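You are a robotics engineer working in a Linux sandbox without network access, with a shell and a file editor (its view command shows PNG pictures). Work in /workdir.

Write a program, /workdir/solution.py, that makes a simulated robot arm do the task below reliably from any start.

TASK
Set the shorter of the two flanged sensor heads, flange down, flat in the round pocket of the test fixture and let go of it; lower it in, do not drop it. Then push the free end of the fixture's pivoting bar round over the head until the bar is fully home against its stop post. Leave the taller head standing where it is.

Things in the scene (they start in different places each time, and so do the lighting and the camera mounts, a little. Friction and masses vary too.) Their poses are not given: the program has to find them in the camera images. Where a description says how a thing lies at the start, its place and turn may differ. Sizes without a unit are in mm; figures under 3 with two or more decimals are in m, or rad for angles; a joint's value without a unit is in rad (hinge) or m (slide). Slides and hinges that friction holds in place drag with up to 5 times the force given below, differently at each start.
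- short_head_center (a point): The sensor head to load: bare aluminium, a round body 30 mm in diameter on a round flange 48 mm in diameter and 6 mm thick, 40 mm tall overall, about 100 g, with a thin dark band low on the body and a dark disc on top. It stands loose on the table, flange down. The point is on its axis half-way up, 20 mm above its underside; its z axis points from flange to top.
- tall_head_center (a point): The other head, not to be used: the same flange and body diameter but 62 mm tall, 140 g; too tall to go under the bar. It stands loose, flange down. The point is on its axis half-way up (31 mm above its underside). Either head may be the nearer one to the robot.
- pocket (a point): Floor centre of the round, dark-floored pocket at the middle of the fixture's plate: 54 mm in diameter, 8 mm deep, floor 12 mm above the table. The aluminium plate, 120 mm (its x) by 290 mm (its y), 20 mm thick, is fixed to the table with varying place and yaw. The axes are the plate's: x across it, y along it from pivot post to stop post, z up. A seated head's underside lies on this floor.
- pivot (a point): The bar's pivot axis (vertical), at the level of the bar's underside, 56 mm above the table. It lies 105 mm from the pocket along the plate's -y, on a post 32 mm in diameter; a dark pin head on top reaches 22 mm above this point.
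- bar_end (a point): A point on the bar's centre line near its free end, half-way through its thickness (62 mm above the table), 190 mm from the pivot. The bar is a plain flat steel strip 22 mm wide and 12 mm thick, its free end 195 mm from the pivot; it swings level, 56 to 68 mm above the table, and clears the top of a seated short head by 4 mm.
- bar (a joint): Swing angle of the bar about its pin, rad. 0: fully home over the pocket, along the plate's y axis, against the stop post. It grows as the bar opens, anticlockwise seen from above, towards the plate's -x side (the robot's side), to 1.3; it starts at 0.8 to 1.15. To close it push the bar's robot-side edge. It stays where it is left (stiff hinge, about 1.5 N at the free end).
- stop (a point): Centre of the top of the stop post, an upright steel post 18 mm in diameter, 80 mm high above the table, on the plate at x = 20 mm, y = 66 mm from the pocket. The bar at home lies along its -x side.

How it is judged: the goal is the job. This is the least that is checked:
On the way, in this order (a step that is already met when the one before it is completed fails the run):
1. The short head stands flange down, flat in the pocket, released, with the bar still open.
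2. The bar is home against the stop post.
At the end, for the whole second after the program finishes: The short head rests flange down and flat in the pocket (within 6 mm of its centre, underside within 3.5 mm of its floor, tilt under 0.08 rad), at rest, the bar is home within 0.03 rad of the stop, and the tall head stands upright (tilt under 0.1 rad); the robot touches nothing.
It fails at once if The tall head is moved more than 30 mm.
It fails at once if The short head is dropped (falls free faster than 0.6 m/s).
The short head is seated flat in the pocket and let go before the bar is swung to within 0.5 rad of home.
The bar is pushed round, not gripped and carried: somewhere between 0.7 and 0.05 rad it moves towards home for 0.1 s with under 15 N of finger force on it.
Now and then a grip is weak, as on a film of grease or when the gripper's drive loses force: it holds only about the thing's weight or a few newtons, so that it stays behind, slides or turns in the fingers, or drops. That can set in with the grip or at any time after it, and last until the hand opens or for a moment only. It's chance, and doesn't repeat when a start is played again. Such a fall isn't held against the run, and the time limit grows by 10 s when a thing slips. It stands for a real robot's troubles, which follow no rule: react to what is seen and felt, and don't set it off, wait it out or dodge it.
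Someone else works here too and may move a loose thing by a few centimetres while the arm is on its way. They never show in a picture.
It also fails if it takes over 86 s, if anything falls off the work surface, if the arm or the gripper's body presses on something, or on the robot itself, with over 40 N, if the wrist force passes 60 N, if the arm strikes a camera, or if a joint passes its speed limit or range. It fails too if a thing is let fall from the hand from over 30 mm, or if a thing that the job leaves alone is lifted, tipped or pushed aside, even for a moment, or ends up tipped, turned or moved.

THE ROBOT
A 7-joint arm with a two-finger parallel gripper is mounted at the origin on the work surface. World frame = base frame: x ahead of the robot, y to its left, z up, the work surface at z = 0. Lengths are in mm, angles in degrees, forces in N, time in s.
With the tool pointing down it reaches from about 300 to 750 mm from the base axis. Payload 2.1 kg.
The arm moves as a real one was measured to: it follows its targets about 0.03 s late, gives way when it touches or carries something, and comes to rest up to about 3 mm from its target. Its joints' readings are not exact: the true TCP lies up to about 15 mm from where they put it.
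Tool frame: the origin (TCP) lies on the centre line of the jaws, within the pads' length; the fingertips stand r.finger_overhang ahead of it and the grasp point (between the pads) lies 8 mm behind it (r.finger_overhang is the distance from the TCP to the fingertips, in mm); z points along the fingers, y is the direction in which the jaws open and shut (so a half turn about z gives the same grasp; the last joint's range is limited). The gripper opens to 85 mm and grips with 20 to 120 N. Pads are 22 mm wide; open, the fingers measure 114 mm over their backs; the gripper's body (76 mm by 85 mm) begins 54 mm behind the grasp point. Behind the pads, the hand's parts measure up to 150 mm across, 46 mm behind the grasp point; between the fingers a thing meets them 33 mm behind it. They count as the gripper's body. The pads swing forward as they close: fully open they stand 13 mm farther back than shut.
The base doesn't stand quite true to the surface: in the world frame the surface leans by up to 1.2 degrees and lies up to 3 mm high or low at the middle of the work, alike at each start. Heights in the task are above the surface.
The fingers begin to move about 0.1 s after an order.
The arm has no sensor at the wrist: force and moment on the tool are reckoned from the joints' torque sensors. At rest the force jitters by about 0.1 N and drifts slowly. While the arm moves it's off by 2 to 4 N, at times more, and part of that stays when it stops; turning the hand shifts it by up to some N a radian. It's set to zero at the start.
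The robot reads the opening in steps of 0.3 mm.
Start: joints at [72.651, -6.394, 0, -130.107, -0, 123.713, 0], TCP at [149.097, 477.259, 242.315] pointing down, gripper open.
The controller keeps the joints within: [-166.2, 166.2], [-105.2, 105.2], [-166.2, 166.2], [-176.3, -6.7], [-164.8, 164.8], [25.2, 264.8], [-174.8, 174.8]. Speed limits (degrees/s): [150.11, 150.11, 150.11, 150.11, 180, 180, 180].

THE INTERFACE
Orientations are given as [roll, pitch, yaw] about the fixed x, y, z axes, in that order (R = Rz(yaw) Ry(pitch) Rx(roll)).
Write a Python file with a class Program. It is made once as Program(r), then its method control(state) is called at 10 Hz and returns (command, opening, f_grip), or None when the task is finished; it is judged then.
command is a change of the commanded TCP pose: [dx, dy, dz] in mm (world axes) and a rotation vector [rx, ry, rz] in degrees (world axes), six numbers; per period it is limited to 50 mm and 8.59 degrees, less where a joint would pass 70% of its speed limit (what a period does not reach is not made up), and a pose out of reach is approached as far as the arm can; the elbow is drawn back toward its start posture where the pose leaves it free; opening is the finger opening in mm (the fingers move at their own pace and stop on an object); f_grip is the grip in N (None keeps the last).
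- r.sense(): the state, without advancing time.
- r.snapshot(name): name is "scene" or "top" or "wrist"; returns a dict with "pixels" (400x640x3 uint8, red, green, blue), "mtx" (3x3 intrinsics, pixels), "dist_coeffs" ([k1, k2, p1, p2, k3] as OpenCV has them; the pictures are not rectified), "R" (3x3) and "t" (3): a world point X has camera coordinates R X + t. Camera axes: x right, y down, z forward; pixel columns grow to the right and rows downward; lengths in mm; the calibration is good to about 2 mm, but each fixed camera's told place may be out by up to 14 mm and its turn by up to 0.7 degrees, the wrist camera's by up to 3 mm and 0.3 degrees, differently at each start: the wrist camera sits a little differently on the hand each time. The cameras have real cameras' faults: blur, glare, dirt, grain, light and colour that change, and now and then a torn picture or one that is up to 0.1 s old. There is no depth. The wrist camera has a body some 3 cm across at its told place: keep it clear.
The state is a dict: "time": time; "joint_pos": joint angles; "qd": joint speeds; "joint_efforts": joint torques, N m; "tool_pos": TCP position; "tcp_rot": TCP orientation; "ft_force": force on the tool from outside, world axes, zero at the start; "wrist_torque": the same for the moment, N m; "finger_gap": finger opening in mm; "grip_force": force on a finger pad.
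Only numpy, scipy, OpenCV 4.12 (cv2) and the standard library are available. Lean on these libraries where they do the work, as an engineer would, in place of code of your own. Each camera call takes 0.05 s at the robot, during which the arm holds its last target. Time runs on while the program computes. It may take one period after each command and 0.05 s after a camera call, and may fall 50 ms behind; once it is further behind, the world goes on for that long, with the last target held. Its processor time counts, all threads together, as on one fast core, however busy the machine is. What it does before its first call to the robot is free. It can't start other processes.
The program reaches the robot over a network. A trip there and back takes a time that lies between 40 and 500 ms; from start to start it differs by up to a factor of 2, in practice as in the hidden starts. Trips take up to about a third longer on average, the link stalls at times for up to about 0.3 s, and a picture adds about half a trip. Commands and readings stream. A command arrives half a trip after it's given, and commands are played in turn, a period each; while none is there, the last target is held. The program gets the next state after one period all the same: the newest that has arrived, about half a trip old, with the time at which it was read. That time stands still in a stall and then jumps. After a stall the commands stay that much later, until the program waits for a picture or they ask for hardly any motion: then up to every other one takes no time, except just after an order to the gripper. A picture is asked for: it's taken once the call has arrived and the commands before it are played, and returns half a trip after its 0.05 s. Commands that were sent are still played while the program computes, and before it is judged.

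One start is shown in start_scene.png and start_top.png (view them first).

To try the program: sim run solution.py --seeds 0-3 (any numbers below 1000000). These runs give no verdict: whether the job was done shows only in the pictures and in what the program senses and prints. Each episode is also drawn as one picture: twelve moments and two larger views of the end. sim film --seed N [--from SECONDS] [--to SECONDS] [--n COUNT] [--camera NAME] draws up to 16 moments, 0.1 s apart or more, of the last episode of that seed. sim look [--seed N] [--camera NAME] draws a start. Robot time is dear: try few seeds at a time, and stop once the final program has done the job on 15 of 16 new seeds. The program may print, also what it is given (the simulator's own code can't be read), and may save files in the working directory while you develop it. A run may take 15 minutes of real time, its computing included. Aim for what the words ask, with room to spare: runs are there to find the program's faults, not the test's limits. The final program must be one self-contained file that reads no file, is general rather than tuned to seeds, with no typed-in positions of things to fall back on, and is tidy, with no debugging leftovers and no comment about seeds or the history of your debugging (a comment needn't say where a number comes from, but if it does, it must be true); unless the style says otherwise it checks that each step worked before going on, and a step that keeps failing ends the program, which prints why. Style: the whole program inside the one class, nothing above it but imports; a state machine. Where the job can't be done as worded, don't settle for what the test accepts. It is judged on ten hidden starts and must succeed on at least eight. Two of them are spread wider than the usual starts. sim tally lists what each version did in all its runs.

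View /workdir/start_scene.png

View /workdir/start_top.png

```bash
cd /workdir; ls -la; sim --help; sim run --help; sim look --help; sim film --help; nproc; python3 -c "import cv2, scipy; print(cv2.__version__, scipy.__version__)"
```

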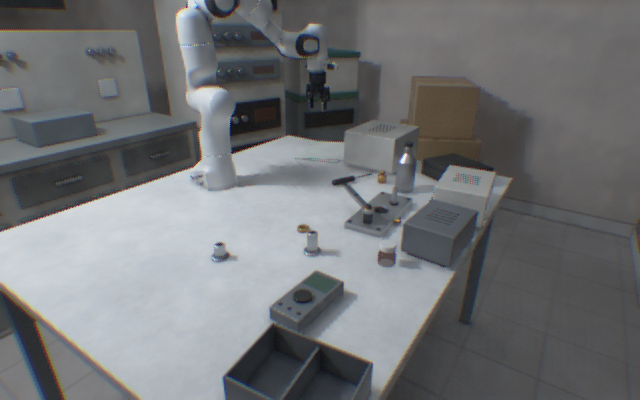

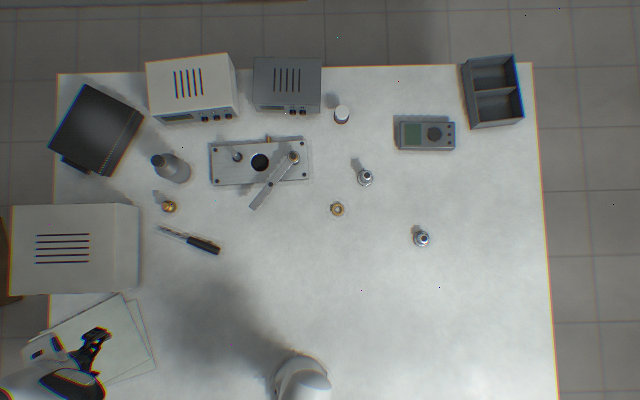

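```text
total 652
drwxr-xr-x  3 agent agent   4096 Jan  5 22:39 .
drwxr-xr-x 23 root  root    4096 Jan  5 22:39 ..
drwxr-xr-x  2 agent agent   4096 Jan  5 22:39 pics
-rw-r--r--  1 agent agent 316954 Jan  1  1970 start_scene.png
-rw-r--r--  1 agent agent 335648 Jan  1  1970 start_top.png
usage: sim [-h] {run,look,film,tally} ...

positional arguments:
  {run,look,film,tally}

options:
  -h, --help            show this help message and exit
usage: sim run [-h] [--seeds SEEDS] [--film] program

positional arguments:
  program

options:
  -h, --help     show this help message and exit
  --seeds SEEDS
  --film
usage: sim look [-h] [--seed SEED] [--camera CAMERA]

options:
  -h, --help       show this help message and exit
  --seed SEED
  --camera CAMERA
usage: sim film [-h] [--seed SEED] [--from START] [--to STOP] [--n N]
                [--camera CAMERA]

options:
  -h, --help       show this help message and exit
  --seed SEED
  --from START
  --to STOP
  --n N
  --camera CAMERA
4
4.12.0 1.16.1
```

```bash
cd /workdir; for s in 1 2 3 4 5 6; do sim look --seed $s --camera top; done; sim look --seed 1 --camera wrist; ls -la . pics; sim tally
```

```text
picture: /workdir/pics/look_1.png
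picture: /workdir/pics/look_2.png
picture: /workdir/pics/look_3.png
picture: /workdir/pics/look_4.png
picture: /workdir/pics/look_5.png
picture: /workdir/pics/look_6.png
picture: /workdir/pics/look_7.png
.:
total 652
drwxr-xr-x  3 agent agent   4096 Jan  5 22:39 .
drwxr-xr-x 23 root  root    4096 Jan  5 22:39 ..
drwxr-xr-x  2 agent agent   4096 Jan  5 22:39 pics
-rw-r--r--  1 agent agent 316954 Jan  1  1970 start_scene.png
-rw-r--r--  1 agent agent 335648 Jan  1  1970 start_top.png

pics:
total 2244
drwxr-xr-x 2 agent agent   4096 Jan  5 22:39 .
drwxr-xr-x 3 agent agent   4096 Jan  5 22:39 ..
-rw-r--r-- 1 agent agent 279479 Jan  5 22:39 look_1.png
-rw-r--r-- 1 agent agent 454240 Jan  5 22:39 look_2.png
-rw-r--r-- 1 agent agent 348231 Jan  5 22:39 look_3.png
-rw-r--r-- 1 agent agent 255083 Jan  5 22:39 look_4.png
-rw-r--r-- 1 agent agent 258900 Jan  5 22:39 look_5.png
-rw-r--r-- 1 agent agent 462288 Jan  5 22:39 look_6.png
-rw-r--r-- 1 agent agent 214647 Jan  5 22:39 look_7.png
no runs yet
```

```bash
cd /workdir; mkdir -p dev; python3 -c "
import cv2,numpy as np
im=[cv2.imread(f'pics/look_{i}.png') for i in range(1,8)]
print([i.shape for i in im])
cv2.imwrite('dev/m.png',np.vstack([np.hstack(im[i:i+2]) for i in (0,2,4)]))"
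```

View /workdir/dev/m.png

View /workdir/pics/look_7.png

```text
[(400, 640, 3), (400, 640, 3), (400, 640, 3), (400, 640, 3), (400, 640, 3), (400, 640, 3), (400, 640, 3)]
```

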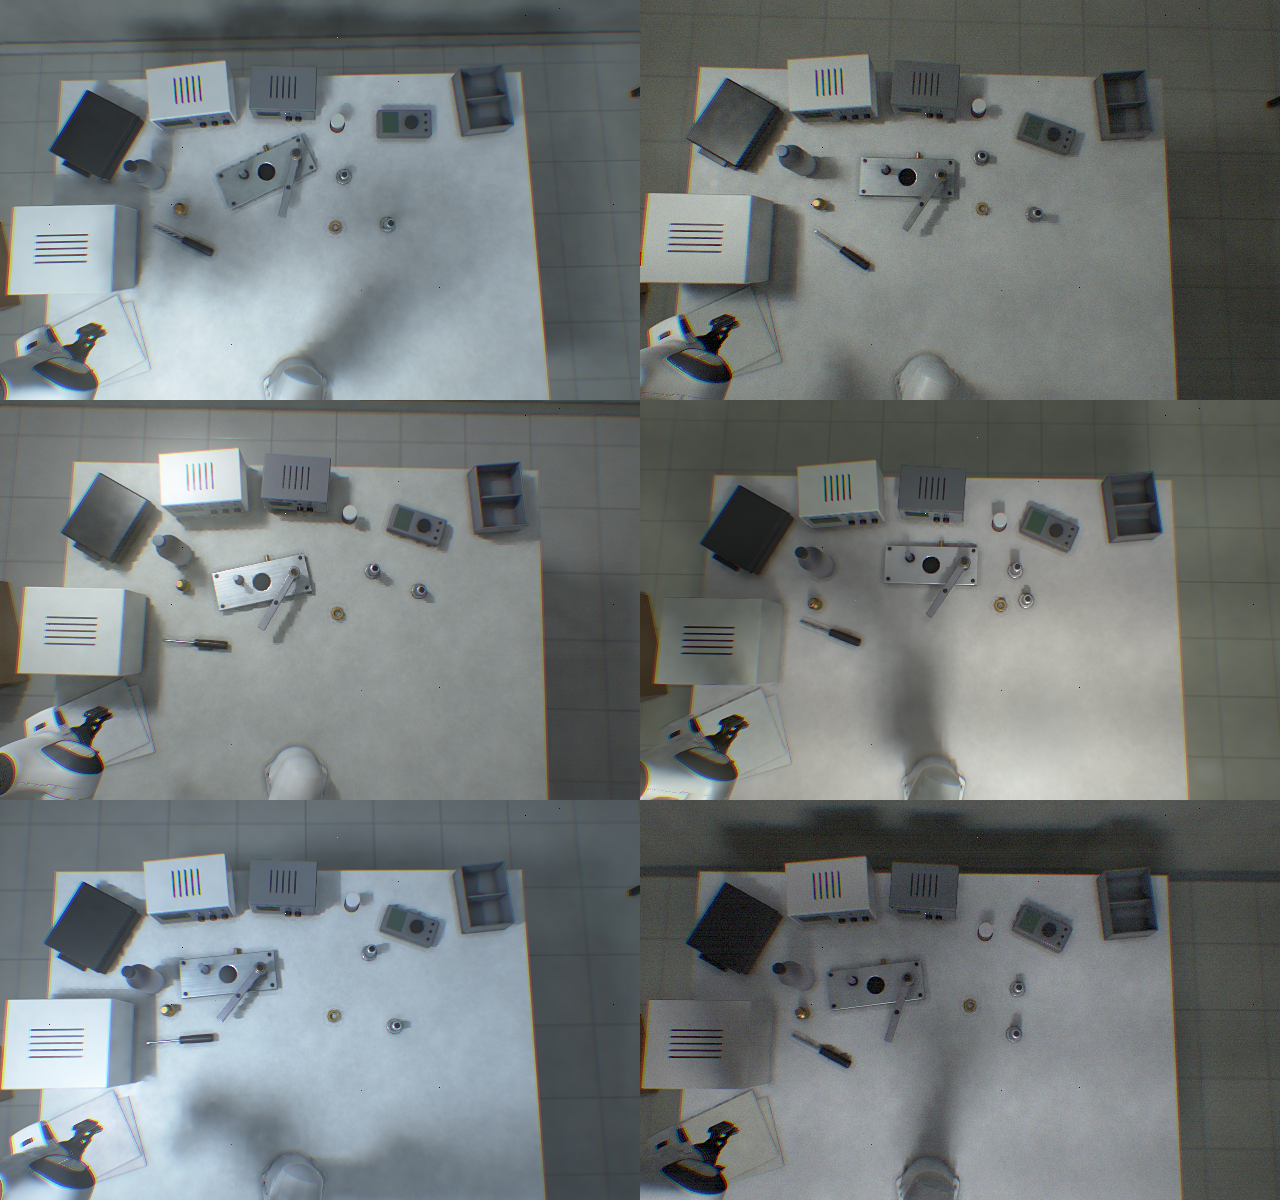

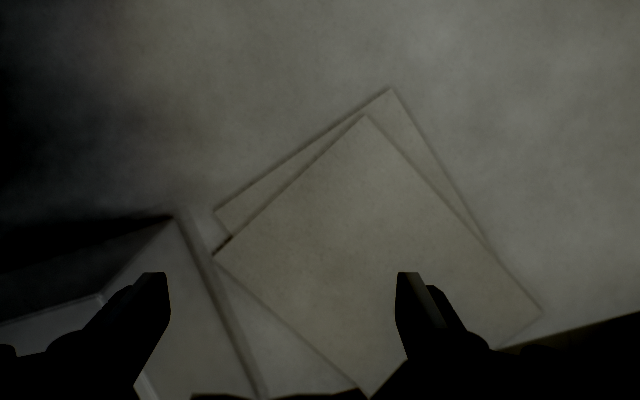

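```bash
cd /workdir; cat > dev/p0.py <<'E'
import numpy as np, pickle, time
class Program:
    def __init__(s,r): s.r=r
    def control(s,st):
        np.set_printoptions(precision=3,suppress=True)
        print(st, s.r.finger_overhang, [a for a in dir(s.r) if a[0]!='_'])
        d={}
        for n in ('top','scene','wrist'):
            p=s.r.snapshot(n); d[n]=p
            print(n,s.r.sense()['time'],{k:v for k,v in p.items() if k!='pixels'}, -np.array(p['R']).T@p['t'])
        d['st']=st
        pickle.dump(d,open('dev/p0.pkl','wb'))
        return None
E
sim run dev/p0.py --seeds 0; ls dev pics
```

```text
seed 0: ran (2.08 s)
  peaks (forces smoothed over 0.04 s; joint_speed as a share of its limit): {'wrist_N': 0.03, 'joint_speed': 0.0}
  printed:
    {'time': 0.0, 'joint_pos': array([  72.638,   -6.442,   -0.   , -130.247,   -0.004,  123.738,
              0.   ]), 'qd': array([-0.129, -0.051, -0.111,  0.007,  0.068,  0.199, -0.003]), 'joint_efforts': array([  0.205, -26.85 ,   0.112,  23.739,   0.671,   2.617,   0.096]), 'tool_pos': array([148.972, 476.441, 241.661]), 'tcp_rot': array([179.997,   0.067,  72.64 ]), 'ft_force': array([0., 0., 0.]), 'wrist_torque': array([-0.002, -0.001, -0.003]), 'grip_force': 0.0, 'finger_gap': 85.39999999999999} 11.0 ['PlanningError', 'finger_overhang', 'sense', 'snapshot']
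    top 0.1917 {'mtx': array([[425.21 ,   0.   , 317.53 ],
           [  0.   , 425.21 , 198.465],
           [  0.   ,   0.   ,   1.   ]]), 'dist_coeffs': array([0., 0., 0., 0., 0.]), 'R': array([[-0.013, -1.   ,  0.015],
           [-0.992,  0.011, -0.123],
           [ 0.123, -0.016, -0.992]]), 't': array([ -76.336,  542.538, 1240.173])} [ 385.457  -62.435 1298.356]
    scene 0.4417 {'mtx': array([[383.956,   0.   , 321.617],
           [  0.   , 384.072, 199.961],
           [  0.   ,   0.   ,   1.   ]]), 'dist_coeffs': array([0., 0., 0., 0., 0.]), 'R': array([[ 0.838,  0.546, -0.006],
           [ 0.231, -0.364, -0.902],
           [-0.495,  0.754, -0.431]]), 't': array([-398.712,  -65.841, 1525.467])} [1103.935 -957.068  596.409]
    wrist 0.7083 {'mtx': array([[390.62,   0.  , 311.43],
           [  0.  , 389.57, 199.23],
           [  0.  ,   0.  ,   1.  ]]), 'dist_coeffs': array([-0.053,  0.06 ,  0.   ,  0.   , -0.02 ]), 'R': array([[-0.954,  0.299, -0.001],
           [ 0.285,  0.912,  0.294],
           [ 0.089,  0.281, -0.956]]), 't': array([  -9.506, -513.975,  232.746])} [116.875 406.295 373.759]
1 run
dev:
m.png
p0.pkl
p0.py

pics:
look_1.png
look_2.png
look_3.png
look_4.png
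look_5.png
look_6.png
look_7.png
```

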